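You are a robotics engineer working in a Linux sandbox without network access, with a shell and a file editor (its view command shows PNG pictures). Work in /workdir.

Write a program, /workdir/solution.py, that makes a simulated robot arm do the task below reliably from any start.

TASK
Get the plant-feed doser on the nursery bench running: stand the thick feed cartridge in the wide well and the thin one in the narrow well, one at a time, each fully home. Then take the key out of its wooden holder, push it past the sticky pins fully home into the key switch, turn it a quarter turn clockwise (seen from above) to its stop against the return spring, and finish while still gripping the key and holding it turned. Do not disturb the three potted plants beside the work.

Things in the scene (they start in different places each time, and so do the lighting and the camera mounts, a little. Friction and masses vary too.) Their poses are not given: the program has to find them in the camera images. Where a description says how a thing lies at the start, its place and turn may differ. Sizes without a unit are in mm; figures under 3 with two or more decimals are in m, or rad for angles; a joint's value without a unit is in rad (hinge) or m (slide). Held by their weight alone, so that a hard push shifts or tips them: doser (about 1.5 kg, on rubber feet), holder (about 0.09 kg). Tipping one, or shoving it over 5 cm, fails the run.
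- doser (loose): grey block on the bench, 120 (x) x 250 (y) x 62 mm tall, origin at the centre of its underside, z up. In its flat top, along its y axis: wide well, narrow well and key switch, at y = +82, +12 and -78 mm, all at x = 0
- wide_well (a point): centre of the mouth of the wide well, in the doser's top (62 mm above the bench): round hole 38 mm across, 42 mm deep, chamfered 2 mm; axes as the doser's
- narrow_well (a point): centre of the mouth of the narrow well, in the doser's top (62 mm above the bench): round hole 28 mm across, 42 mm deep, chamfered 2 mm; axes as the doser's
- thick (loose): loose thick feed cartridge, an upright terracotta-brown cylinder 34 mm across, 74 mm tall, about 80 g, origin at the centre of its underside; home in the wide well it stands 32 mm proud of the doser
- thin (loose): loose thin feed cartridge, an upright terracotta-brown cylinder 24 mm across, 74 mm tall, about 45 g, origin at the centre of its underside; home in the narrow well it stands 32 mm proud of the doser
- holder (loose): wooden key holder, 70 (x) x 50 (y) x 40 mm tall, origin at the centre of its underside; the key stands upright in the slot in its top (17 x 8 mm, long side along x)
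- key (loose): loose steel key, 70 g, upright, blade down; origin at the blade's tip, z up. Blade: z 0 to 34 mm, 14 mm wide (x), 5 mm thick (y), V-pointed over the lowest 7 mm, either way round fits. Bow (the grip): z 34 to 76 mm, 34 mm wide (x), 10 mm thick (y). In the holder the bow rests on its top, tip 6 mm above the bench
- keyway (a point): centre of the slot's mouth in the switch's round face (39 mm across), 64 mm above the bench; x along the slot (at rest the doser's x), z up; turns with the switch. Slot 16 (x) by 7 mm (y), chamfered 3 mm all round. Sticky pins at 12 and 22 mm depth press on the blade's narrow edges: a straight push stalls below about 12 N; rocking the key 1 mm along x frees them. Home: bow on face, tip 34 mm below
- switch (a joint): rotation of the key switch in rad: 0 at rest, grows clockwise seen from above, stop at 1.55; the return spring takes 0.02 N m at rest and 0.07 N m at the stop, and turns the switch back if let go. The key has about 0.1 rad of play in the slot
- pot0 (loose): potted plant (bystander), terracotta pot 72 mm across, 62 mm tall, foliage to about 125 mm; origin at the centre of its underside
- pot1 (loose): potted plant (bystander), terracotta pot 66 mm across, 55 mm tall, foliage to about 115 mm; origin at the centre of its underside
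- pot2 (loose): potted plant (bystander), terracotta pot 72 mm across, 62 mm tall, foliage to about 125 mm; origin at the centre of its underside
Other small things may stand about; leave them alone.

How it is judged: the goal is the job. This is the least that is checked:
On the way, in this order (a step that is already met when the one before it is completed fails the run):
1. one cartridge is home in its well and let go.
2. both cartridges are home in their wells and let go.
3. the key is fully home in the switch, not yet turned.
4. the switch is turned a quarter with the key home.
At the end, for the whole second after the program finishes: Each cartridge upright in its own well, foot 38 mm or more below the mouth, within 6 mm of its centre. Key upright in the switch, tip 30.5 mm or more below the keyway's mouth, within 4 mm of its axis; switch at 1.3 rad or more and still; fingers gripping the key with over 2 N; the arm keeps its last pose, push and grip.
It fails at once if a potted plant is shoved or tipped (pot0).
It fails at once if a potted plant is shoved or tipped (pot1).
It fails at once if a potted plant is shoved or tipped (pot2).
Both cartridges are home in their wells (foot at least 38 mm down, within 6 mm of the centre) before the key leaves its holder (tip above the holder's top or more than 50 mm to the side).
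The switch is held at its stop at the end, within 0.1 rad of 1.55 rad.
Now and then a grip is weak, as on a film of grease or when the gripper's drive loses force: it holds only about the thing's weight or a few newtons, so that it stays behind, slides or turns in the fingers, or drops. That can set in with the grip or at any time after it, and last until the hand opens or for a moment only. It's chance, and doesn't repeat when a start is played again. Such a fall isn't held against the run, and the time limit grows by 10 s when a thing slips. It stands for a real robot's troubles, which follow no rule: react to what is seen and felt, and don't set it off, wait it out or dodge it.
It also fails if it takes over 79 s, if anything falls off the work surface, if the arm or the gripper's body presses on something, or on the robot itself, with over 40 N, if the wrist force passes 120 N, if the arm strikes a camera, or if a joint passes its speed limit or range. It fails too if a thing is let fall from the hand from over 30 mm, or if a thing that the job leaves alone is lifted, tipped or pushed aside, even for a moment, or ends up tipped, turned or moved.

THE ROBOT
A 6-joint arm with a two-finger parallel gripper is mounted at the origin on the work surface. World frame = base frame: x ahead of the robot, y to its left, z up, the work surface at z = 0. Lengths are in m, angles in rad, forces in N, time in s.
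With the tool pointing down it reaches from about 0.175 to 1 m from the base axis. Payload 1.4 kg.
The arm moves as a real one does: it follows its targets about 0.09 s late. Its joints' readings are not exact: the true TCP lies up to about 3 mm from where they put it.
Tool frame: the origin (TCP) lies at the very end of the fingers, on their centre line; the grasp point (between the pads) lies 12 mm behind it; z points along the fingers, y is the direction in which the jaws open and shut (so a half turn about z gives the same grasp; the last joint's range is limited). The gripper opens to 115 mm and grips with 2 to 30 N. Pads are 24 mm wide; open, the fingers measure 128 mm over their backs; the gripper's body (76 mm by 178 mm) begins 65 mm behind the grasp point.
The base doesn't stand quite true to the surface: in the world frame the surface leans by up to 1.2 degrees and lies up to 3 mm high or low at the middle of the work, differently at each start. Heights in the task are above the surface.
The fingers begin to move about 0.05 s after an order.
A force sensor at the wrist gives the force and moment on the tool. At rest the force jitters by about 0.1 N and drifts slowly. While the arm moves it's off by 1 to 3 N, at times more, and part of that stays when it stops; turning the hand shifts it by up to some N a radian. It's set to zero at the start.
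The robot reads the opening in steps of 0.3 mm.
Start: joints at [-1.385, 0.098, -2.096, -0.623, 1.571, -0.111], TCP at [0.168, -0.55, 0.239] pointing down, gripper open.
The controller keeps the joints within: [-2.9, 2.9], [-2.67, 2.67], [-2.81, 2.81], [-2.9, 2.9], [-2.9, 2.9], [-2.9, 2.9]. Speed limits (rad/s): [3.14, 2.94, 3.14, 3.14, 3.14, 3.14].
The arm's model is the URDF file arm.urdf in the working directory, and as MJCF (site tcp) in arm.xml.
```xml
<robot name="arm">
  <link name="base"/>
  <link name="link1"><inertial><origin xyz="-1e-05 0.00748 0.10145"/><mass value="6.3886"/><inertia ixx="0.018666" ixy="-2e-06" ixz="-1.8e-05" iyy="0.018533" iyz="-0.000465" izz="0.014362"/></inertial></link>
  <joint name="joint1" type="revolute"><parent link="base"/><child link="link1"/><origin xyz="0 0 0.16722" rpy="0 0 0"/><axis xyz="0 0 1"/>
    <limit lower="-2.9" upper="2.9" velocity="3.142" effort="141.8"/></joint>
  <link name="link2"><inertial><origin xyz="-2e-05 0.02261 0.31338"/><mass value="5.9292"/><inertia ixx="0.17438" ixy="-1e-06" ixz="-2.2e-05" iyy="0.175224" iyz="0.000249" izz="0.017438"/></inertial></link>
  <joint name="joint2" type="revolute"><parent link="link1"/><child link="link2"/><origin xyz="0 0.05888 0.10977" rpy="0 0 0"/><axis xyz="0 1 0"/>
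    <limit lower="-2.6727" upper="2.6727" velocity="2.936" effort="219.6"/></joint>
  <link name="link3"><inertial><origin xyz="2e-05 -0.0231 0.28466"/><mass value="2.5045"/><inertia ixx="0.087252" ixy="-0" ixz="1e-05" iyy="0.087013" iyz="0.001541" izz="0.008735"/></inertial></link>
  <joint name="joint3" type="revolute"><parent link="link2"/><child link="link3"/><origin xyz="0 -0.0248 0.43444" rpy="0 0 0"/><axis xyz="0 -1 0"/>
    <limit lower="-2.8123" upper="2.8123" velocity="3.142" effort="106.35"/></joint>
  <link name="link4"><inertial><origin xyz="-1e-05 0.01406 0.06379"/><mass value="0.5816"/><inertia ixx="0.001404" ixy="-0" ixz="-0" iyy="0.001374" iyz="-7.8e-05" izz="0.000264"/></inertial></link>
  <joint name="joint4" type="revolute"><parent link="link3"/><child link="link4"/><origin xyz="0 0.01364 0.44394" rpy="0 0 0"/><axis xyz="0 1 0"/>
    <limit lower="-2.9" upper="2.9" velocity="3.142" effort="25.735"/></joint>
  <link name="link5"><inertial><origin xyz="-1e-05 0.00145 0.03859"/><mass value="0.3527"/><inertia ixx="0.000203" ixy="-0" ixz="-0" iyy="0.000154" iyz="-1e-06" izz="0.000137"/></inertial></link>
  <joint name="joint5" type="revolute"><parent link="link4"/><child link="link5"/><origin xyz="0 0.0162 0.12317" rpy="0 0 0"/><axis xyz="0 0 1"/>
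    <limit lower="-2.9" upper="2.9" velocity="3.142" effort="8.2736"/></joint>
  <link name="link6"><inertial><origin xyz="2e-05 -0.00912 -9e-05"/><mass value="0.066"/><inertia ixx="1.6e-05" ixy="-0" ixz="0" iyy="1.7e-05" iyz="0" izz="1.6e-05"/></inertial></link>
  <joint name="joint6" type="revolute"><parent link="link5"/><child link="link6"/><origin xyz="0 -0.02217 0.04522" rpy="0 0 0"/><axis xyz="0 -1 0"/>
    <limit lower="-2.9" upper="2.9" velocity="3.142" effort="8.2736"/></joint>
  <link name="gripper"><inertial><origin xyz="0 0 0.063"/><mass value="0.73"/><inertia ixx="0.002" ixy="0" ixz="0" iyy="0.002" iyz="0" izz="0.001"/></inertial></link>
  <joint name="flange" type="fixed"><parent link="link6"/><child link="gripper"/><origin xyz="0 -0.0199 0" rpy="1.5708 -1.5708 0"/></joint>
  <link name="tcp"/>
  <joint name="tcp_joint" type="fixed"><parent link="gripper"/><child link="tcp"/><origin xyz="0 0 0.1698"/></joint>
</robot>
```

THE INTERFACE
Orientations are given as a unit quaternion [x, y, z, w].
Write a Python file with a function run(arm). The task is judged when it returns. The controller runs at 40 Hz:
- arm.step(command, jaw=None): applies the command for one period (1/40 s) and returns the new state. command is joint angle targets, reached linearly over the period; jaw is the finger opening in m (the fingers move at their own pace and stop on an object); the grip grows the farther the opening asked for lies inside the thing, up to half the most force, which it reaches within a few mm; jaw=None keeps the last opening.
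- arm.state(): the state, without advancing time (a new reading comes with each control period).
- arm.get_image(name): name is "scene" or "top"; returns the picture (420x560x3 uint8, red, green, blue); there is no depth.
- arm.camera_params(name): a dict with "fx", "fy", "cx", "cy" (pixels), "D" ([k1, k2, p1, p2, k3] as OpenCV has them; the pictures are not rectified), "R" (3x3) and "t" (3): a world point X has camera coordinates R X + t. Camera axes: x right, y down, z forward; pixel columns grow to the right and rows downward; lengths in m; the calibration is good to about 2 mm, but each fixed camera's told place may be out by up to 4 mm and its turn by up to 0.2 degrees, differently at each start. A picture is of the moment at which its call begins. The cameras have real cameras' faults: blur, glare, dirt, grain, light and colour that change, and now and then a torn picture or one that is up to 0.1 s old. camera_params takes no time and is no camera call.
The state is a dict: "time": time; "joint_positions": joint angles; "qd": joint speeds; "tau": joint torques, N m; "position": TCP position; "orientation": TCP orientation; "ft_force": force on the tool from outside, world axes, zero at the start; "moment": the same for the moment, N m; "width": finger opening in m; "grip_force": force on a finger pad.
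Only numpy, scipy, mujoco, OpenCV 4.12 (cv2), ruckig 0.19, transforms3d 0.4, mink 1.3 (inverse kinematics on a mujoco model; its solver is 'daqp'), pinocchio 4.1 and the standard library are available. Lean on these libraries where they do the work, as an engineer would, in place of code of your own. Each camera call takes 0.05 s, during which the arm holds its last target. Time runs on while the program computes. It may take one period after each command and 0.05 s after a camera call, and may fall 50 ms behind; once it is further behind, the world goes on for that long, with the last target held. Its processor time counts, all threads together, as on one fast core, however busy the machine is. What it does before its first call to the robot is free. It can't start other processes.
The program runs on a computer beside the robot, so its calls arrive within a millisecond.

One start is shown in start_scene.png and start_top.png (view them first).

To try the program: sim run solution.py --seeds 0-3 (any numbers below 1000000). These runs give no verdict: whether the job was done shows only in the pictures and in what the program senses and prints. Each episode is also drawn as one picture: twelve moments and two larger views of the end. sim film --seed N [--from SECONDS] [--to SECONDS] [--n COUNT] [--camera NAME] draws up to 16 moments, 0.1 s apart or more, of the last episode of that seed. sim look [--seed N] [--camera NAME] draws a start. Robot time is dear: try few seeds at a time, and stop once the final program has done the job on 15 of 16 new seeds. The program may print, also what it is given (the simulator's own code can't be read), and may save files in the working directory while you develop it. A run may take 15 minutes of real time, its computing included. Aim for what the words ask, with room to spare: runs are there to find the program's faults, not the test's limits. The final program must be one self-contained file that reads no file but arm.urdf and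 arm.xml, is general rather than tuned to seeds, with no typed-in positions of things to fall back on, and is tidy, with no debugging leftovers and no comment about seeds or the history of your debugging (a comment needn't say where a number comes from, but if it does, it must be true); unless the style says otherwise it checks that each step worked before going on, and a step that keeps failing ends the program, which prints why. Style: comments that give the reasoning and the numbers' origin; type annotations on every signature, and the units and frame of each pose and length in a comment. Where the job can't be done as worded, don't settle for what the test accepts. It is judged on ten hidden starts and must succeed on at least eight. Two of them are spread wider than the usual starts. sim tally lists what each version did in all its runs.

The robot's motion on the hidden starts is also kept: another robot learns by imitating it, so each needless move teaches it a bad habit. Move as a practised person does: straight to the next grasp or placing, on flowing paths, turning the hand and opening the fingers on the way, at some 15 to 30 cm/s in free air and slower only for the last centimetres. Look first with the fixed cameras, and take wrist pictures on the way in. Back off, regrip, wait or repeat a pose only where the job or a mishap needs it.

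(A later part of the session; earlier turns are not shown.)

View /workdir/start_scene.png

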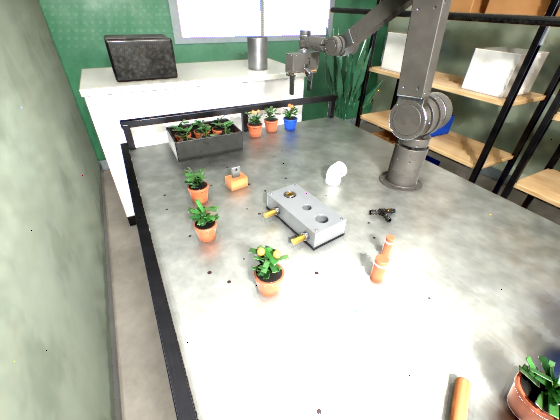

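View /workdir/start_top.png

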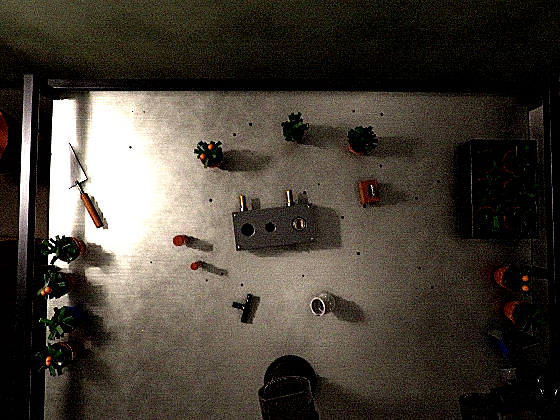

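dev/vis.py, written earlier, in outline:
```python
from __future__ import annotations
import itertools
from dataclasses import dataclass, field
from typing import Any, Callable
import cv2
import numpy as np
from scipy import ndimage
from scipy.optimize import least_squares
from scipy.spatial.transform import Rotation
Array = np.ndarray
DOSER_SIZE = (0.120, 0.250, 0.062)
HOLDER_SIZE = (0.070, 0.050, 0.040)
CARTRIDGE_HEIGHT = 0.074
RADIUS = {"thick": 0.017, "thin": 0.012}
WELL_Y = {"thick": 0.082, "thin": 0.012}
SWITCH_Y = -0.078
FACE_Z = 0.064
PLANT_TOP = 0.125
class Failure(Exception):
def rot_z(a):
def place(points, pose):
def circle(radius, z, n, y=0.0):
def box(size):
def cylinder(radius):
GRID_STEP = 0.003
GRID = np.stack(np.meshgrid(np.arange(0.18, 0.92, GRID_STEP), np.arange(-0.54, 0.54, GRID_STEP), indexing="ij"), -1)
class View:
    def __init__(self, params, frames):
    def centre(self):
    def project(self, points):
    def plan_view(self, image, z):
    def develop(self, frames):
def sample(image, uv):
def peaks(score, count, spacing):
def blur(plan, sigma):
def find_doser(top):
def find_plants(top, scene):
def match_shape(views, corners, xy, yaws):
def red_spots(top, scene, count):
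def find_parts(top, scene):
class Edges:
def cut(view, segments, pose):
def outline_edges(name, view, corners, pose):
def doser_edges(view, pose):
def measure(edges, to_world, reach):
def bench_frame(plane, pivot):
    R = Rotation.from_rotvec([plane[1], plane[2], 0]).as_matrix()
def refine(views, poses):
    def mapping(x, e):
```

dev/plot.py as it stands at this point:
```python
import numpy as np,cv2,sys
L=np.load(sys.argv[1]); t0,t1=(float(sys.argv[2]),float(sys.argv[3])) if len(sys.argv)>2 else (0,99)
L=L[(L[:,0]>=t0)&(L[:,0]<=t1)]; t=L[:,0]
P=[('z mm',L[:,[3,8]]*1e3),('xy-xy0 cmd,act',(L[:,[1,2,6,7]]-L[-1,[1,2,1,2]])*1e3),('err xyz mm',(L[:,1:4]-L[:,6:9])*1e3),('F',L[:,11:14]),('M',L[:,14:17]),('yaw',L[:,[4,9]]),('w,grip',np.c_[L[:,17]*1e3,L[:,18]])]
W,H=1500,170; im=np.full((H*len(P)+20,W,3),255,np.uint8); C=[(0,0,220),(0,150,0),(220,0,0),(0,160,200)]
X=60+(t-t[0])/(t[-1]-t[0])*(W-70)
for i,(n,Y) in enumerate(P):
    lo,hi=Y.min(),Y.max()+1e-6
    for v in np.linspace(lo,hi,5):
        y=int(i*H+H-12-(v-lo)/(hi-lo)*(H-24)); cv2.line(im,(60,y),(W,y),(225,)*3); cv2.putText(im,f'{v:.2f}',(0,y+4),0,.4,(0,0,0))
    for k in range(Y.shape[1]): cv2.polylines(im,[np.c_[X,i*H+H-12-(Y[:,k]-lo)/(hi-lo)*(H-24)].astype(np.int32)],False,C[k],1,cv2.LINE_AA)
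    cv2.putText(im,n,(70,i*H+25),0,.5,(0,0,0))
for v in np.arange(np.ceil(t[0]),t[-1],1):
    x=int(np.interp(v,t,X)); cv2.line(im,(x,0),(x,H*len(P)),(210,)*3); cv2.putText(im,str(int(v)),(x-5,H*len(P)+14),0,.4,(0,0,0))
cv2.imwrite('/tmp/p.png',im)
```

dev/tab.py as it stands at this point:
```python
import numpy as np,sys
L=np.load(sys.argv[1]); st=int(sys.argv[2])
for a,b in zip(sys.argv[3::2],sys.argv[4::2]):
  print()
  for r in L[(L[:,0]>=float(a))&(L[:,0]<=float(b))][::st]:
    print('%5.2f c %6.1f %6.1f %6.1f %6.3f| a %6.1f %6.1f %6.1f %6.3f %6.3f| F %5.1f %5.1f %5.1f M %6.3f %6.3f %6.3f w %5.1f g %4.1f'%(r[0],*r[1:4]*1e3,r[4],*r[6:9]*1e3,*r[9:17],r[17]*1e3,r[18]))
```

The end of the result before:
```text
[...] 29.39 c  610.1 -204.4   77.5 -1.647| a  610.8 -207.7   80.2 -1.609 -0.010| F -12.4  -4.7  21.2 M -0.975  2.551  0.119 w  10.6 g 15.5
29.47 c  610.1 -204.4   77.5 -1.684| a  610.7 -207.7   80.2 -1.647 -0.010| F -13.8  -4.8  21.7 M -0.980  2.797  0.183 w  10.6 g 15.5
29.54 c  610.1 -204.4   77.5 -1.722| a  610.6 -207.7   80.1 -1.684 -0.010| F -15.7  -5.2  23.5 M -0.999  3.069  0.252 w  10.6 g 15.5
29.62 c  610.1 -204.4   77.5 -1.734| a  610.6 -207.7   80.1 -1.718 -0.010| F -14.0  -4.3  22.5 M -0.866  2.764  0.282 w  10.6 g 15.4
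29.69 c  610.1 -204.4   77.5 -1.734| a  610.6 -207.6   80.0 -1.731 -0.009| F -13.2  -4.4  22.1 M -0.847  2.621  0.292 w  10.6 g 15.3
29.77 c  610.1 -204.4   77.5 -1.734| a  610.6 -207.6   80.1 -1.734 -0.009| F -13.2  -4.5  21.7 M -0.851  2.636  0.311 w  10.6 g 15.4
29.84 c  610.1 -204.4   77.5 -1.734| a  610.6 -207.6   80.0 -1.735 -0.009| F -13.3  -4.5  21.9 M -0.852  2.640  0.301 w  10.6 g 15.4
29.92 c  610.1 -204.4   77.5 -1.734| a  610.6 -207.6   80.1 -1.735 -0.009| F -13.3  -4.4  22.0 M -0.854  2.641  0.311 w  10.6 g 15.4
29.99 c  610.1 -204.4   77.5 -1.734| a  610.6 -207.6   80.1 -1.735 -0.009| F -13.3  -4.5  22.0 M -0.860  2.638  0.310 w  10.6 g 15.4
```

```bash
cd /workdir; cat > dev/probe_main.py <<'E'
import pickle
def run(arm):
    h = Hand(arm)
    fr = {n: [] for n in ('top','scene')}
    for i in range(5):
        for n in fr: fr[n].append(arm.get_image(n))
    top, scene = [View(arm.camera_params(n), fr[n]) for n in fr]
    P = {'doser': find_doser(top), **find_parts(top, scene)}
    x, _ = refine([top, scene], P)
    h.start(*bench_frame(x[:3], np.r_[P['doser'][:2], 0]))
    P = dict(zip(P, x[15:].reshape(-1, 3)))
    D = P['doser']
    out = {'im': fr, 'cam': {n: arm.camera_params(n) for n in fr}, 'R': h.R, 't': h.t, 'P': P, 'snap': {}, 'gt': {}}
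    def go(path, v_end, stop=True):
        for p in timed(path, v_end, stop): h.step(p)
    def wait(n):
        F=[]
        for _ in range(n): h.step(h.target); F.append(np.r_[h.force,h.moment])
        return np.mean(F[-5:],0)
    def snap(k):
        out['snap'][k] = (h.state, {n: [arm.get_image(n) for _ in range(3)] for n in fr})
    def mark(s): print(s, round(h.state['time'],2), np.round(h.pose*1e3,1), np.round(h.force,1))
    def tip(L):
        return h.R.T @ (h.state['position'] + Rotation.from_quat(h.state['orientation']).apply([0,0,L]) - h.t)
    def down(v, fmax, zmin, w0):
        while h.force[2]-w0[2] < fmax and h.target[2] > zmin:
            f=h.force-w0[:3]
            h.step(h.target - UP*v*DT + np.r_[0.002*DT*(f[:2]-np.clip(f[:2],-.5,.5)),0,0,0])
    def centre(L):
        c = h.target.copy(); res=[]
        for ax in (0,1):
            pos=[]
            for sg in (1,-1):
                w0=wait(3) if sg==1 else w0
                while -sg*(h.force[ax]-w0[ax])<2.0: h.step(h.target+sg*np.eye(5)[ax]*0.008*DT)
                pos.append(tip(L)[ax])
            res.append((np.mean(pos),pos[0]-pos[1]))
            g=h.target.copy(); g[ax]=np.mean(pos)
            for p in np.linspace(h.target,g,6): h.step(p)
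            wait(6)
        return np.array(res).T
    try:
        for name in ('thick','thin'):
            h.jaw = 2*RADIUS[name]+0.026
            go(arch(h.target, np.r_[P[name][:2], 0.052, D[2], 0], 0.03 if name=='thin' else 0, 0.03, 0.04, 0.06), 0.06)
            wait(8)
            h.jaw = 2*RADIUS[name]-0.01; wait(14); mark('gripped'); snap(name+'_grip')
            w = place([0, WELL_Y[name], 0.062+0.052+0.010], D)
            go(arch(h.target, np.r_[w, D[2], 0], 0.06, 0.01, 0.13, 0.06), 0.03)
            wait(10); snap(name+'_hover')
            for k in range(5):
                w0=wait(6)
                down(0.02, 5, 0.100, w0)
                if h.target[2] <= 0.100: break
                d=wait(8)-w0; L=0.222
                r=np.array([-(d[4]+L*d[0]), d[3]-L*d[1]])/d[2]
                mark('blocked'); print('   r',np.round(r*1e3,1), np.round(d,2))
                g=h.target+np.r_[-0.003*r/np.linalg.norm(r),0.005,0,0]
                for p in np.linspace(h.target,g,8): h.step(p)
                wait(4)
            else: return
            c0=centre(0.04); c0=centre(0.04)
            a=h.target.copy()
            # turn about the well centre estimate, yielding
            w0=wait(3)
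            for k in range(60):
                f=h.force-w0[:3]
                h.step(h.target+np.r_[0.003*DT*(f[:2]-np.clip(f[:2],-1,1)),0,-np.pi/2/60,0])
            wait(5)
            c1=centre(0.04); c1=centre(0.04)
            # c0 + R0 g = c1 + R1 g
            R0,R1=rot_z(a[3])[:2,:2],rot_z(h.target[3])[:2,:2]
            g=np.linalg.solve(R0-R1,c1[0]-c0[0]); W=c0[0]+R0@g
            print(name,'play',np.round(np.r_[c0[1],c1[1]]*1e3,1),'tcp-needed - vision',np.round((c0[0]-w[:2])*1e3,1),'g',np.round(g*1e3,1),'well - vision',np.round((W-w[:2])*1e3,1))
            out['gt'][name]=dict(W=W,g=g,c0=c0,yaw=a[3])
            w0=wait(3); down(0.03,4,0.06,w0); wait(3); mark('home'); out['gt'][name]['z']=h.pose[2]
            h.jaw = 2*RADIUS[name]+0.016; wait(10)
    finally:
        out['log']=np.array(LOG)
        pickle.dump(out,open('/workdir/data/cal.pkl','wb'))
E
cat dev/vis.py dev/mot.py dev/probe_main.py | sed 's/^DEBUG=True/DEBUG=False/' > dev/probe.py; for s in 3 0; do sim run dev/probe.py --seeds $s; mv data/cal.pkl data/c$s.pkl; done
```

```text
seed 3: ran (55.07 s, 0.47 s of it while the program computed)
  peaks (forces smoothed over 0.04 s; joint_speed as a share of its limit): {'wrist_N': 25.63, 'joint_speed': 0.33}
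  printed:
    gripped 5.74 [541.6 234.4  52.7  65.6  -1.1] [-0.4  0.2 -0.7]
    blocked 9.64 [601.1 -44.9 113.1  65.8  -5.6] [-2.5  0.1  8.9]
       r [11.1  9.5] [-2.190e+00 -2.000e-02  1.077e+01  1.000e-01  3.700e-01  1.000e-02]
    thick play [5.5 4.4 4.4 5.6] tcp-needed - vision [-3.2 -1.4] g [ 1.7 -0.1] well - vision [-1.5 -1.4]
    home 27.77 [  600.3   -44.9    71.2 -1505.2    -2.4] [-7.2  0.7 20.1]
    gripped 31.07 [636.  220.1  52.7  65.6  -0.9] [-0.5  0.  -0.3]
    blocked 35.14 [ 605.7 -114.9  112.7   66.    -5.5] [-2.6  0.2  9.9]
       r [9.4 5.3] [-2.42  0.21 10.8   0.1   0.44 -0.  ]
    thin play [5.9 4.6 4.6 5.8] tcp-needed - vision [-3.  -1.3] g [ 1.2 -0.2] well - vision [-1.7 -1.4]
    home 53.52 [  604.3  -115.3    70.7 -1505.2    -2.6] [-4.1  0.6 16.6]
seed 3 drawn, picture: /workdir/pics/film_18_3.png
1 run
seed 0: stopped at 89.00 s: out of time (89.0 s, 0.47 s of it while the program computed)
  peaks (forces smoothed over 0.04 s; joint_speed as a share of its limit): {'wrist_N': 21.58, 'joint_speed': 0.33}
  printed:
    gripped 5.82 [ 589.6  257.1   52.5 -388.7   -0.6] [-1.2 -0.2 -0.2]
    thick play [5.2 4.5 4.6 5.2] tcp-needed - vision [0.4 0.5] g [1.5 0.3] well - vision [1.9 0.2]
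    home 26.49 [  535.4    89.1    71.7 -1959.4     3.7] [-4.4 -0.9 20.8]
    gripped 29.72 [ 536.9  328.5   52.7 -388.7   -0.7] [-1.3 -0.3 -0.6]
seed 0 drawn, picture: /workdir/pics/film_19_0.png
1 run
```

```bash
cd /workdir; ls data; python - <<'E'
import pickle,numpy as np,cv2,sys
sys.path.insert(0,'dev')
from vis import *
T=[]
for s in (3,0):
    try: d=pickle.load(open(f'data/c{s}.pkl','rb'))
    except Exception as e: print(e); continue
    np.save(f'data/log{s}.npy',d['log'])
    for n in ('scene','top'):
        row=[]
        for k,(st,im) in d['snap'].items():
            v=View(d['cam'][n],im[n]); o=(v.project(st['position'])-[45,45]).astype(int)
            row.append(cv2.resize((255*(v.rgb[o[1]:o[1]+90,o[0]:o[0]+90,::-1]/255)**.7).astype(np.uint8),None,fx=4,fy=4,interpolation=cv2.INTER_CUBIC))
        T.append(np.hstack(row))
cv2.imwrite('/tmp/z.png',np.vstack(T))
E
python dev/plot.py data/log0.npy 28 40; sim film --seed 0 --from 29 --to 35 --n 12
```

View /tmp/z.png

```text
c0.pkl
c3.pkl
log.npy
s0.pkl
s1.pkl
s10.pkl
s11.pkl
s12.pkl
s13.pkl
s14.pkl
s15.pkl
s2.pkl
s3.pkl
s4.pkl
s5.pkl
s6.pkl
s7.pkl
s8.pkl
s9.pkl
picture: /workdir/pics/part_0_0.png
```

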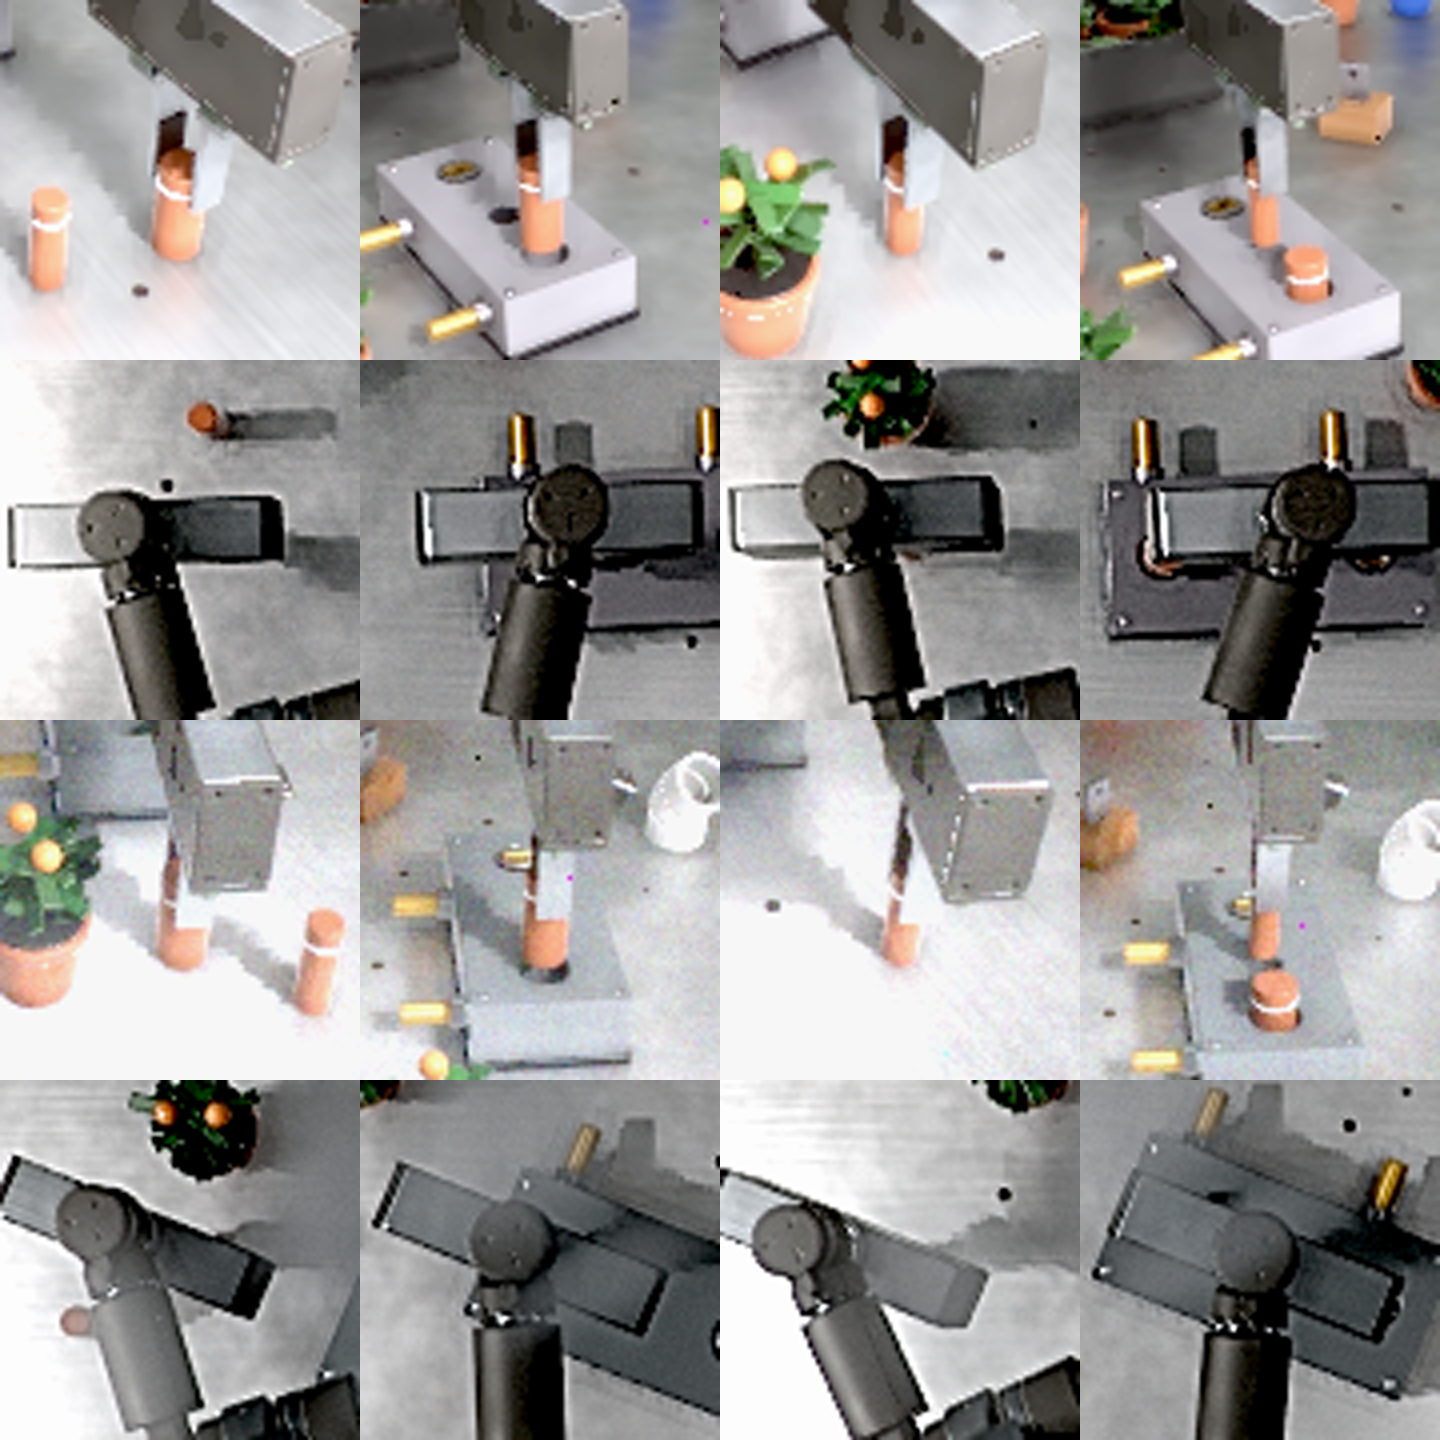

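```bash
cd /workdir; python dev/plot.py data/log0.npy 28 42; python dev/tab.py data/log0.npy 6 33 39
```

View /workdir/pics/film_19_0.png

```text

33.02 c  504.5   22.5  120.5 -0.389| a  504.8   22.6  122.8 -0.389 -0.002| F  -1.4  -0.3  -0.3 M -0.012  0.031  0.005 w  23.7 g  6.8
33.17 c  504.5   22.5  117.5 -0.389| a  504.3   22.6  118.7 -0.389  0.001| F  -0.8  -0.1  -0.3 M -0.007  0.026  0.009 w  23.7 g  6.8
33.32 c  504.5   22.5  114.5 -0.389| a  504.4   22.6  115.7 -0.389  0.001| F  -1.0  -0.3  -0.2 M -0.011  0.020 -0.001 w  23.7 g  6.8
33.47 c  504.5   22.5  111.5 -0.389| a  504.5   22.5  113.0 -0.389  0.000| F  -1.3  -0.2  -0.1 M -0.002  0.037  0.010 w  23.7 g  6.8
33.62 c  504.5   22.5  108.5 -0.389| a  504.5   22.5  110.0 -0.389 -0.000| F  -1.0  -0.0  -0.5 M -0.004  0.033  0.012 w  23.7 g  6.8
33.77 c  504.5   22.5  105.5 -0.389| a  504.5   22.5  107.0 -0.389  0.000| F  -0.8  -0.3  -0.4 M -0.004  0.029  0.010 w  23.7 g  6.8
33.92 c  504.5   22.5  102.5 -0.389| a  504.5   22.5  104.0 -0.389 -0.000| F  -1.1  -0.4   0.1 M -0.007  0.040  0.009 w  23.7 g  6.8
34.07 c  504.5   22.5  100.0 -0.389| a  504.5   22.5  101.0 -0.389 -0.000| F  -1.2  -0.3  -0.5 M -0.005  0.023  0.013 w  23.7 g  6.8
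34.22 c  505.3   22.5  100.0 -0.389| a  504.1   22.6   99.3 -0.389  0.002| F  -1.3  -0.2  -0.4 M -0.010  0.033  0.006 w  23.7 g  6.8
34.37 c  506.5   22.5  100.0 -0.389| a  505.4   22.6   99.9 -0.389 -0.000| F  -1.2  -0.4  -0.1 M -0.007  0.030  0.003 w  23.7 g  6.8
34.52 c  507.7   22.5  100.0 -0.389| a  507.2   22.5  100.3 -0.389 -0.001| F  -1.1  -0.1  -0.2 M -0.006  0.042  0.000 w  23.7 g  6.8
34.67 c  508.9   22.5  100.0 -0.389| a  508.2   22.5  100.0 -0.389 -0.000| F  -1.2  -0.1  -0.1 M -0.001  0.052  0.011 w  23.7 g  6.8
34.82 c  510.1   22.5  100.0 -0.389| a  509.4   22.5  100.0 -0.389 -0.000| F  -1.4  -0.1  -0.2 M -0.011  0.048  0.008 w  23.7 g  6.8
34.97 c  511.3   22.5  100.0 -0.389| a  510.7   22.5  100.0 -0.389 -0.000| F  -1.3  -0.4  -0.5 M -0.009  0.047  0.013 w  23.7 g  6.8
35.12 c  512.5   22.5  100.0 -0.389| a  511.8   22.5  100.0 -0.389 -0.000| F  -1.2  -0.5  -0.4 M -0.042  0.060  0.012 w  23.7 g  6.8
35.27 c  513.7   22.5  100.0 -0.389| a  513.0   22.4  100.0 -0.389 -0.000| F  -1.8  -1.2  -0.1 M -0.196  0.143  0.012 w  23.7 g  6.8
35.42 c  514.9   22.5  100.0 -0.389| a  514.2   22.3   99.9 -0.389  0.000| F  -2.2  -1.7  -0.1 M -0.328  0.214  0.009 w  23.9 g  6.8
35.57 c  516.1   22.5  100.0 -0.389| a  515.4   22.3   99.9 -0.389 -0.000| F  -2.2  -2.2   0.1 M -0.421  0.251  0.020 w  23.9 g  6.8
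35.72 c  517.3   22.5  100.0 -0.389| a  516.6   22.3  100.0 -0.389 -0.000| F  -2.5  -2.2   0.1 M -0.466  0.292  0.028 w  23.9 g  6.8
35.87 c  518.5   22.5  100.0 -0.389| a  517.8   22.3  100.0 -0.389 -0.000| F  -2.6  -2.3   0.3 M -0.506  0.315  0.025 w  24.2 g  6.8
36.02 c  519.7   22.5  100.0 -0.389| a  519.0   22.4  100.0 -0.389 -0.000| F  -2.8  -2.7   0.4 M -0.523  0.336  0.035 w  24.2 g  6.8
36.17 c  520.9   22.5  100.0 -0.389| a  520.2   22.4  100.0 -0.389  0.000| F  -2.8  -2.6   0.4 M -0.546  0.345  0.033 w  24.5 g  6.8
36.32 c  522.1   22.5  100.0 -0.389| a  521.5   22.5  100.0 -0.389 -0.000| F  -2.7  -2.6   0.6 M -0.533  0.351  0.034 w  24.7 g  6.8
36.47 c  523.3   22.5  100.0 -0.389| a  522.7   22.5  100.1 -0.389 -0.000| F  -2.8  -2.6   0.7 M -0.537  0.350  0.050 w  25.0 g  6.8
36.62 c  522.5   22.5  100.0 -0.389| a  523.2   22.3   99.9 -0.389  0.000| F  -4.1  -4.3   1.7 M -0.946  0.603  0.071 w  24.5 g 15.0
36.77 c  521.3   22.5  100.0 -0.389| a  522.6   22.4   99.8 -0.389 -0.000| F  -2.6  -3.8   2.3 M -0.821  0.328  0.065 w  24.5 g 14.9
36.92 c  520.1   22.5  100.0 -0.389| a  520.8   22.8   99.7 -0.389  0.001| F  -1.2  -2.2   0.8 M -0.493  0.078  0.037 w  24.5 g 14.8
37.07 c  518.9   22.5  100.0 -0.389| a  519.6   23.0   99.9 -0.389  0.001| F  -0.5  -1.4  -0.1 M -0.262 -0.072  0.025 w  24.5 g 14.7
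37.22 c  517.7   22.5  100.0 -0.389| a  518.5   23.1  100.1 -0.388  0.000| F  -0.1  -1.2  -0.0 M -0.178 -0.172  0.009 w  24.2 g 14.7
37.37 c  516.5   22.5  100.0 -0.389| a  517.2   23.1  100.0 -0.388  0.000| F  -0.3  -1.4   0.1 M -0.297 -0.133  0.019 w  24.2 g 14.8
37.52 c  515.3   22.5  100.0 -0.389| a  515.9   22.9  100.0 -0.388 -0.000| F  -0.2  -1.5  -0.0 M -0.284 -0.164  0.020 w  23.9 g 14.7
37.67 c  514.1   22.5  100.0 -0.389| a  514.8   22.6  100.1 -0.388 -0.000| F  -0.1  -2.0   0.1 M -0.363 -0.189  0.024 w  23.7 g 14.8
37.82 c  512.9   22.5  100.0 -0.389| a  513.6   22.5  100.1 -0.389 -0.001| F   0.1  -1.9   0.2 M -0.400 -0.248  0.027 w  23.7 g 14.9
37.97 c  511.7   22.5  100.0 -0.389| a  512.5   22.4  100.2 -0.389 -0.001| F   0.5  -2.1   0.2 M -0.422 -0.353  0.018 w  23.7 g 15.0
38.12 c  510.5   22.5  100.0 -0.389| a  511.3   22.4  100.2 -0.389 -0.001| F   0.7  -2.0   0.1 M -0.414 -0.435  0.002 w  23.7 g 15.0
38.27 c  512.6   22.5  100.0 -0.389| a  510.2   22.5  100.2 -0.389 -0.001| F   0.9  -1.8   0.2 M -0.375 -0.468  0.002 w  23.7 g 15.0
38.42 c  516.8   22.5  100.0 -0.389| a  514.6   22.1  100.0 -0.389  0.001| F  -4.9  -2.5   1.1 M -0.433  0.842  0.040 w  23.7 g 15.0
38.57 c  516.8   22.5  100.0 -0.389| a  516.3   21.7   99.3 -0.389  0.002| F  -5.0  -2.9   1.5 M -0.618  0.882  0.039 w  23.7 g 15.0
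38.72 c  516.8   23.7  100.0 -0.389| a  516.1   22.1   99.2 -0.390  0.002| F  -5.2  -5.0   1.3 M -1.096  0.911  0.048 w  23.7 g 15.1
38.87 c  516.8   22.9  100.0 -0.389| a  516.1   22.4   99.2 -0.390  0.002| F  -5.4  -6.3   1.6 M -1.372  0.956  0.050 w  23.7 g 15.2
```

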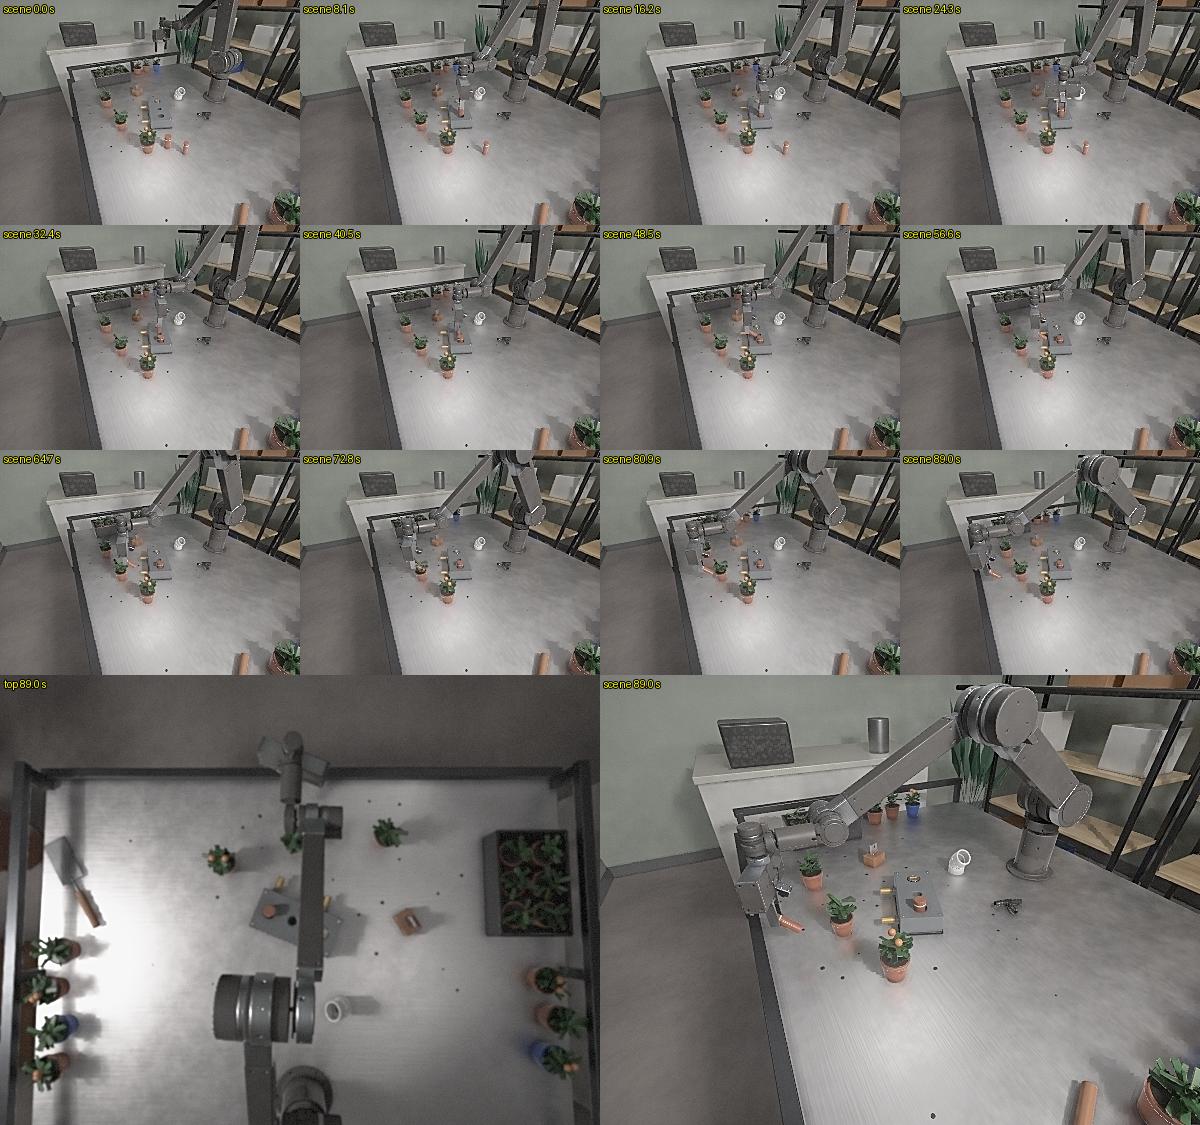

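```bash
cd /workdir; python dev/tab.py data/log0.npy 8 29.2 33 | cut -c1-40,85-; cat > dev/th.py <<'E'
import sys,pickle,time; sys.path.insert(0,'dev')
import vis; vis.DEBUG=False
from vis import *
np.set_printoptions(suppress=True,linewidth=200,precision=2)
for s in sys.argv[1:]:
    d=pickle.load(open(f'data/c{s}.pkl','rb'))
    top,scene=[View(d['cam'][n],d['im'][n]) for n in ('top','scene')]
    P={'doser':find_doser(top),**find_parts(top,scene)}
    x,dbg=refine([top,scene],P); R,t=bench_frame(x[:3],np.r_[P['doser'][:2],0]); P=dict(zip(P,x[15:].reshape(-1,3)))
    print(s,x[:15]*1e3)
    c=x[9:15]; dR=Rotation.from_rotvec(c[3:]).as_matrix(); eye=scene.centre
    for k,(st,im) in d['snap'].items():
        name=k.split('_')[0]
        v=View(d['cam']['scene'],im['scene'])
        v.R,v.t=v.R@dR@R, v.R@(dR@(t-eye)+eye+c[:3])+v.t
        foot=R.T@(st['position']+Rotation.from_quat(st['orientation']).apply([0,0,.0527])-t)
        e=outline_edges(name,v,cylinder(RADIUS[name]),np.r_[foot[:2],0])
        keep=e.points[:,2]<0.035; e.points,e.tangents,e.polarity=e.points[keep],e.tangents[keep],e.polarity[keep]
        y=np.zeros(3); sg=np.array([.004,.004,.001,.0004])
        y=np.zeros(4)
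        for reach in (3,2,1.5,1.5):
            f=lambda y:(lambda p:p+foot+y[:3])
            seen,nrm,w=measure(e,f(y),reach)
            sol=least_squares(lambda y:np.r_[w*(((seen-v.project(f(y)(e.points)))*nrm).sum(1)-0.3-y[3]*1e3)/0.4,y/sg],y,x_scale=1e-3); y=sol.x
        hdir=np.cross(foot-v.centre,[0,0,1]); hdir/=np.linalg.norm(hdir)
        o=''
        if 'hover' in k:
            well=place([0,WELL_Y[name],0],P['doser']); pred=(well-foot-y[:3])[:2]
            o=f'pred {pred*1e3}'
            if name in d['gt']:
                true=d['gt'][name]['c0'][0]-foot[:2]; o+=f' true {true*1e3} err_h {(pred-true)@hdir[:2]*1e3:.2f} open-loop err {(well[:2]-foot[:2]-true)*1e3}'
        print('  ',k,y*1e3,'h',round(y[:3]@hdir*1e3,2),o)
E
python dev/th.py 3 0
```

```text

29.22 c  536.7  328.4   52.0 -0.389| a  -0.5  -0.1 M -0.009  0.023  0.010 w  50.0 g  0.0
29.42 c  536.7  328.4   52.0 -0.389| a  -0.3   0.2 M -0.004  0.025  0.006 w  50.0 g  0.0
29.62 c  536.7  328.4   52.0 -0.389| a   0.3   0.2 M  0.043  0.025  0.009 w  25.0 g  0.1
30.12 c  536.7  328.4   53.9 -0.389| a  -0.8   2.3 M -0.157  0.159  0.002 w  23.7 g 14.8
30.32 c  536.7  328.4   87.2 -0.389| a  -0.3  -1.7 M -0.008  0.018  0.007 w  23.7 g 14.9
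30.52 c  536.0  321.9  141.8 -0.389| a   0.1  -0.0 M  0.032  0.034  0.002 w  23.7 g 14.9
30.72 c  531.7  281.5  178.3 -0.389| a   0.8  -0.5 M  0.037  0.025  0.007 w  23.7 g 14.9
30.92 c  526.1  227.8  192.4 -0.389| a  -0.5  -0.3 M -0.001  0.045  0.003 w  23.7 g  6.8
31.12 c  520.2  172.2  194.1 -0.389| a  -0.6  -0.5 M -0.016  0.032  0.003 w  23.7 g  6.8
31.32 c  514.4  117.0  187.2 -0.389| a  -0.3  -0.6 M -0.001  0.033  0.012 w  23.7 g  6.8
31.52 c  508.8   63.7  171.5 -0.389| a  -0.2   0.5 M -0.005  0.039  0.017 w  23.7 g  6.8
31.72 c  504.9   26.8  146.3 -0.389| a  -0.2  -0.4 M -0.067  0.042  0.015 w  23.7 g  6.8
31.92 c  504.5   22.5  126.4 -0.389| a  -0.5  -1.2 M -0.028  0.039  0.003 w  23.7 g  6.8
32.12 c  504.5   22.5  124.0 -0.389| a  -0.0  -0.2 M  0.002  0.044  0.008 w  23.7 g  6.8
32.32 c  504.5   22.5  124.0 -0.389| a  -0.3  -0.4 M -0.001  0.031  0.006 w  23.7 g  6.8
32.82 c  504.5   22.5  124.0 -0.389| a  -0.3  -0.3 M -0.010  0.036  0.005 w  23.7 g  6.8
3 [ -1.84  -0.36 -17.68   0.58  -0.21  -1.    -0.65  -0.24  -0.97  -0.65   0.08  -0.83   1.08  -0.72   0.63]
   thick_grip [-0.66  0.28  0.02 -0.08] h 0.68 
   thick_hover [ 0.54 -2.56  0.21 -0.06] h -1.55 pred [-0.45  2.42] true [-3.1 -1.5] err_h -0.78 open-loop err [3.19 1.37]
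   thin_grip [ 0.09  0.7  -0.05  0.16] h 0.3 
   thin_hover [ 0.86 -3.12  0.26  0.01] h -1.98 pred [-0.9   2.92] true [-3.01 -1.45] err_h -0.30 open-loop err [2.97 1.25]
0 [-0.16  6.79  4.49  2.91  2.29 -0.03  1.73 -2.29  0.15 -3.04 -2.48 -0.12 -0.52  1.19 -0.9 ]
   thick_grip [-1.41 -1.98  0.13  0.15] h -0.05 
   thick_hover [-2.04 -3.3   0.33  0.04] h -0.03 pred [1.54 3.25] true [-0.08  0.42] err_h 0.13 open-loop err [-0.42 -0.47]
   thin_grip [-0.68 -0.06  0.01  0.36] h 0.43 
   thin_hover [-1.36 -3.63  0.35  0.12] h -0.72 pred [0.74 3.59]
```

```bash
cd /workdir; python - <<'E'
s=open('dev/probe_main.py').read()
s=s.replace("for name in ('thick','thin'):","for name in ('thick',):")
s=s.replace("while -sg*(h.force[ax]-w0[ax])<2.0:","while -sg*(h.force[ax]-w0[ax])<1.5 and abs(h.target[ax]-c[ax])<0.007:")
a=s.index("            a=h.target.copy()\n"); b=s.index("            w0=wait(3); down(0.03")
s=s[:a]+"""            print(name,'play',np.round(c0[1]*1e3,1),'tcp-needed - vision',np.round((c0[0]-w[:2])*1e3,1), h.state['grip_force'])
            out['gt'][name]=dict(c0=c0,yaw=h.target[3]); snap(name+'_in')
"""+s[b:]
s=s.replace("down(0.03,4,0.06,w0)","down(0.02,3,0.06,w0)")
open('dev/probe_main.py','w').write(s)
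E
cat dev/vis.py dev/mot.py dev/probe_main.py | sed 's/^DEBUG=True/DEBUG=False/' > dev/probe.py; for s in 2 4 6 7 8 9 11 13 14 15; do sim run dev/probe.py --seeds $s | grep -v -e peaks -e drawn -e printed -e '1 run' -e gripped; mv data/cal.pkl data/c$s.pkl; done; python dev/th.py 2 4 6 7 8 9 11 13 14 15 | grep -v _in
```

```text
seed 2: ran (20.98 s, 0.48 s of it while the program computed)
    blocked 9.81 [ 670.3  146.8  114.4 -329.5   -5.1] [-2.9 -0.3  9.6]
       r [7.5 8.3] [-2.9  -0.71 10.85 -0.07  0.56  0.02]
    thick play [5.2 4.4] tcp-needed - vision [-2.1 -3.2] 14.97944712638855
    home 19.43 [ 668.   143.4   72.6 -329.9   -4.2] [-3.  -0.2  9.8]
seed 4: ran (19.87 s, 0.45 s of it while the program computed)
    thick play [0. 0.] tcp-needed - vision [13.2 13.2] 0.0
    home 18.32 [ 654.5   33.4   65.2 -336.8   -3.6] [-11.1  -1.5  18.1]
seed 6: ran (19.91 s, 0.46 s of it while the program computed)
    thick play [5.1 4.2] tcp-needed - vision [-0.8 -0.2] 14.99821275472641
    home 18.36 [508.9 152.4  71.7 -96.6  -5.6] [-6.2 -1.3 15.7]
seed 7: ran (21.79 s, 0.47 s of it while the program computed)
    blocked 10.39 [ 642.    21.5  112.5 -222.2   -6.2] [-3.5  0.4 10.6]
       r [16.5  0.1] [-2.94  0.18 11.48  0.04  0.46  0.  ]
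    thick play [5.2 4.4] tcp-needed - vision [-2.8 -0.6] 14.993610084056854
    home 20.24 [ 638.8   20.8   70.7 -222.5   -5.3] [-3.5  0.7 11.8]
seed 8: ran (22.62 s, 0.47 s of it while the program computed)
    blocked 9.25 [5.703e+02 1.371e+02 1.122e+02 2.203e+02 5.000e-01] [ 2.6 -1.2 -0.4]
       r [ 65.6 -40. ] [ 1.15 -1.6   0.4  -0.37 -0.28  0.  ]
    blocked 10.15 [569.7 139.3 114.6 220.7  -6.9] [-0.4 -1.6 11.7]
       r [-5.3 13.1] [-1.96 -2.01 13.02 -0.28  0.51  0.02]
    blocked 11.1 [571.2 136.4 113.9 220.1  -7.4] [1.2 0.3 9.5]
       r [-18.4   7.4] [-1.400e-01 -8.000e-02  1.056e+01  6.000e-02  2.200e-01 -1.000e-02]
    thick play [5.3 4.3] tcp-needed - vision [ 2.6 -2.4] 14.999392032623291
    home 21.07 [574.3 135.2  72.9 220.2  -6. ] [-3.8  0.1 16.2]
seed 9: ran (20.61 s, 0.48 s of it while the program computed)
    blocked 9.81 [512.4 143.3 114.7 221.2  -6.3] [-3.2 -0.1 11.4]
       r [ 4. 13.] [-2.89 -0.88 13.03 -0.03  0.59  0.02]
    thick play [5.2 4.3] tcp-needed - vision [-1.6 -4.7] 14.996667355298996
    home 19.06 [510.7 138.6  72.7 221.2  -6.2] [-3.8 -0.3 14.7]
seed 11: ran (21.62 s, 0.45 s of it while the program computed)
    blocked 10.38 [ 458.8  -33.9  111.7 -373.1   -7.3] [-4.   1.1 15.1]
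       r [11.1 -7.3] [-4.42e+00  9.40e-01  1.68e+01  9.00e-02  8.00e-01 -1.00e-02]
    thick play [5.  4.4] tcp-needed - vision [-2.9  2.7] 14.98401090502739
    home 20.07 [ 455.3  -31.3   69.9 -373.6   -5.7] [-3.9  1.3 15.4]
seed 13: ran (19.8 s, 0.47 s of it while the program computed)
    thick play [5.1 4.3] tcp-needed - vision [-0.6 -0.8] 14.987988620996475
    home 18.25 [ 562.9  194.5   72.  -186.7   -4.6] [-3.4 -1.9 12.5]
seed 14: ran (20.27 s, 0.47 s of it while the program computed)
    blocked 9.32 [447.    8.  114.8 288.2  -5.7] [-4.7  0.2 15.3]
       r [ 3.2 15. ] [-4.89 -0.08 16.59  0.23  1.03  0.06]
    thick play [5.2 4.4] tcp-needed - vision [-0.1 -4.2] 14.999505132436752
    home 18.73 [446.7   4.   73.1 288.3  -6.1] [-5.7  1.  19.6]
seed 15: ran (19.55 s, 0.47 s of it while the program computed)
    thick play [5.2 4.4] tcp-needed - vision [-1.4 -1.7] 14.992558658123016
    home 18.0 [ 570.6    6.    71.9 -365.1   -4.8] [-3.5  0.  12.3]
2 [-2.35 14.45 -6.42  2.21  0.12 -0.32 -0.06 -1.98 -0.12 -2.3  -0.23 -2.02  1.46  0.39 -0.88]
   thick_grip [-0.27  1.65 -0.06  0.13] h 1.39 
   thick_hover [ 0.71  1.2  -0.1  -0.04] h -0.12 pred [-0.63 -1.52] true [-1.97 -3.55] err_h -0.32 open-loop err [2.05 3.23]
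4 [-1.12 -7.57  6.33  0.5   0.2  -2.98 -0.12 -0.13 -2.57 -0.56 -0.26  1.87 -0.95  0.82  2.37]
   thick_grip [-2.7  -0.06  0.1   0.18] h 1.55 
   thick_hover [ 3.65 11.38 -1.04 -0.37] h 1.08 pred [ -3.54 -11.72] true [13.35 12.85] err_h 5.96 open-loop err [-13.24 -13.19]
6 [-1.69 -1.97 16.95 -0.07  0.77 -1.87  0.57  0.19 -0.82 -0.05 -0.84  0.18 -0.49  0.51  1.05]
   thick_grip [-0.16  0.06 -0.    0.17] h 0.14 
   thick_hover [-0.54 -2.79  0.22 -0.22] h -1.26 pred [-0.03  2.63] true [-1.37 -0.34] err_h 0.73 open-loop err [0.8  0.18]
7 [-1.62  7.99 -5.23  0.91  0.34 -1.73 -0.45 -0.67  0.05 -0.94 -0.44  0.11  0.86  0.29 -0.37]
   thick_grip [-2.03 -1.41  0.16 -0.06] h -0.14 
   thick_hover [ 1.36 -5.7   0.44 -0.08] h -3.41 pred [-1.27  5.55] true [-2.73 -0.76] err_h 1.03 open-loop err [2.81 0.61]
8 [-0.61 -2.35  6.64 -1.16 -0.89 -0.96 -1.29  0.68 -0.36  1.13  0.83  0.35  0.58  0.27  0.63]
   thick_grip [-3.4  -0.11  0.23 -0.28] h 2.05 
   thick_hover [-2.21  0.68  0.05  0.02] h 2.21 pred [ 2.18 -0.7 ] true [ 2.57 -2.38] err_h 1.26 open-loop err [-2.59  2.36]
9 [-1.84 -8.54  9.18  2.28 -0.19 -1.12 -0.43 -1.67 -1.   -2.45  0.11 -0.72  0.3   0.78 -0.2 ]
   thick_grip [-1.61  2.25 -0.02  0.03] h 2.74 
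   thick_hover [-0.8   1.95 -0.1   0.06] h 1.81 pred [ 0.35 -2.05] true [-2.01 -4.83] err_h -0.22 open-loop err [1.55 4.73]
11 [ -3.11 -14.3   -0.25  -0.26   0.79  -1.37   0.76   0.15  -0.71   0.18  -0.98  -1.73   0.17  -0.64   1.1 ]
   thick_grip [-2.28 -3.2   0.21  0.12] h -1.32 
   thick_hover [ 0.34 -7.7   0.68  0.03] h -4.27 pred [-0.68  7.76] true [-3.2   2.76] err_h 0.42 open-loop err [ 2.86 -2.7 ]
13 [-1.    2.71  7.38  2.26  1.28  0.38  0.99 -1.95  0.11 -2.4  -1.46 -1.37  0.22  0.82 -0.84]
   thick_grip [-1.39 -0.4   0.07  0.13] h 0.53 
   thick_hover [-0.43 -1.73  0.12  0.  ] h -0.71 pred [0.15 1.6 ] true [-0.92 -0.94] err_h 0.70 open-loop err [0.64 0.81]
14 [-2.19 -9.96 -1.92 -0.17  0.66 -0.71  0.51 -0.34 -0.18  0.15 -0.8  -1.48  0.23 -0.14  0.53]
   thick_grip [-2.3   3.03 -0.   -0.05] h 3.81 
   thick_hover [-0.28  2.37 -0.18 -0.1 ] h 1.61 pred [-0.11 -2.31] true [-0.47 -4.17] err_h 0.79 open-loop err [0.09 4.24]
15 [-3.44 11.53 -5.02  0.58  1.11 -0.53  0.53 -0.68  0.46 -0.61 -1.24 -2.91  1.89 -0.5  -0.36]
   thick_grip [-1.86 -1.05  0.15 -0.16] h 0.38 
   thick_hover [-0.14 -2.4   0.21 -0.11] h -0.99 pred [0.25 2.32] true [-1.32 -1.8 ] err_h 0.52 open-loop err [1.43 1.72]
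```

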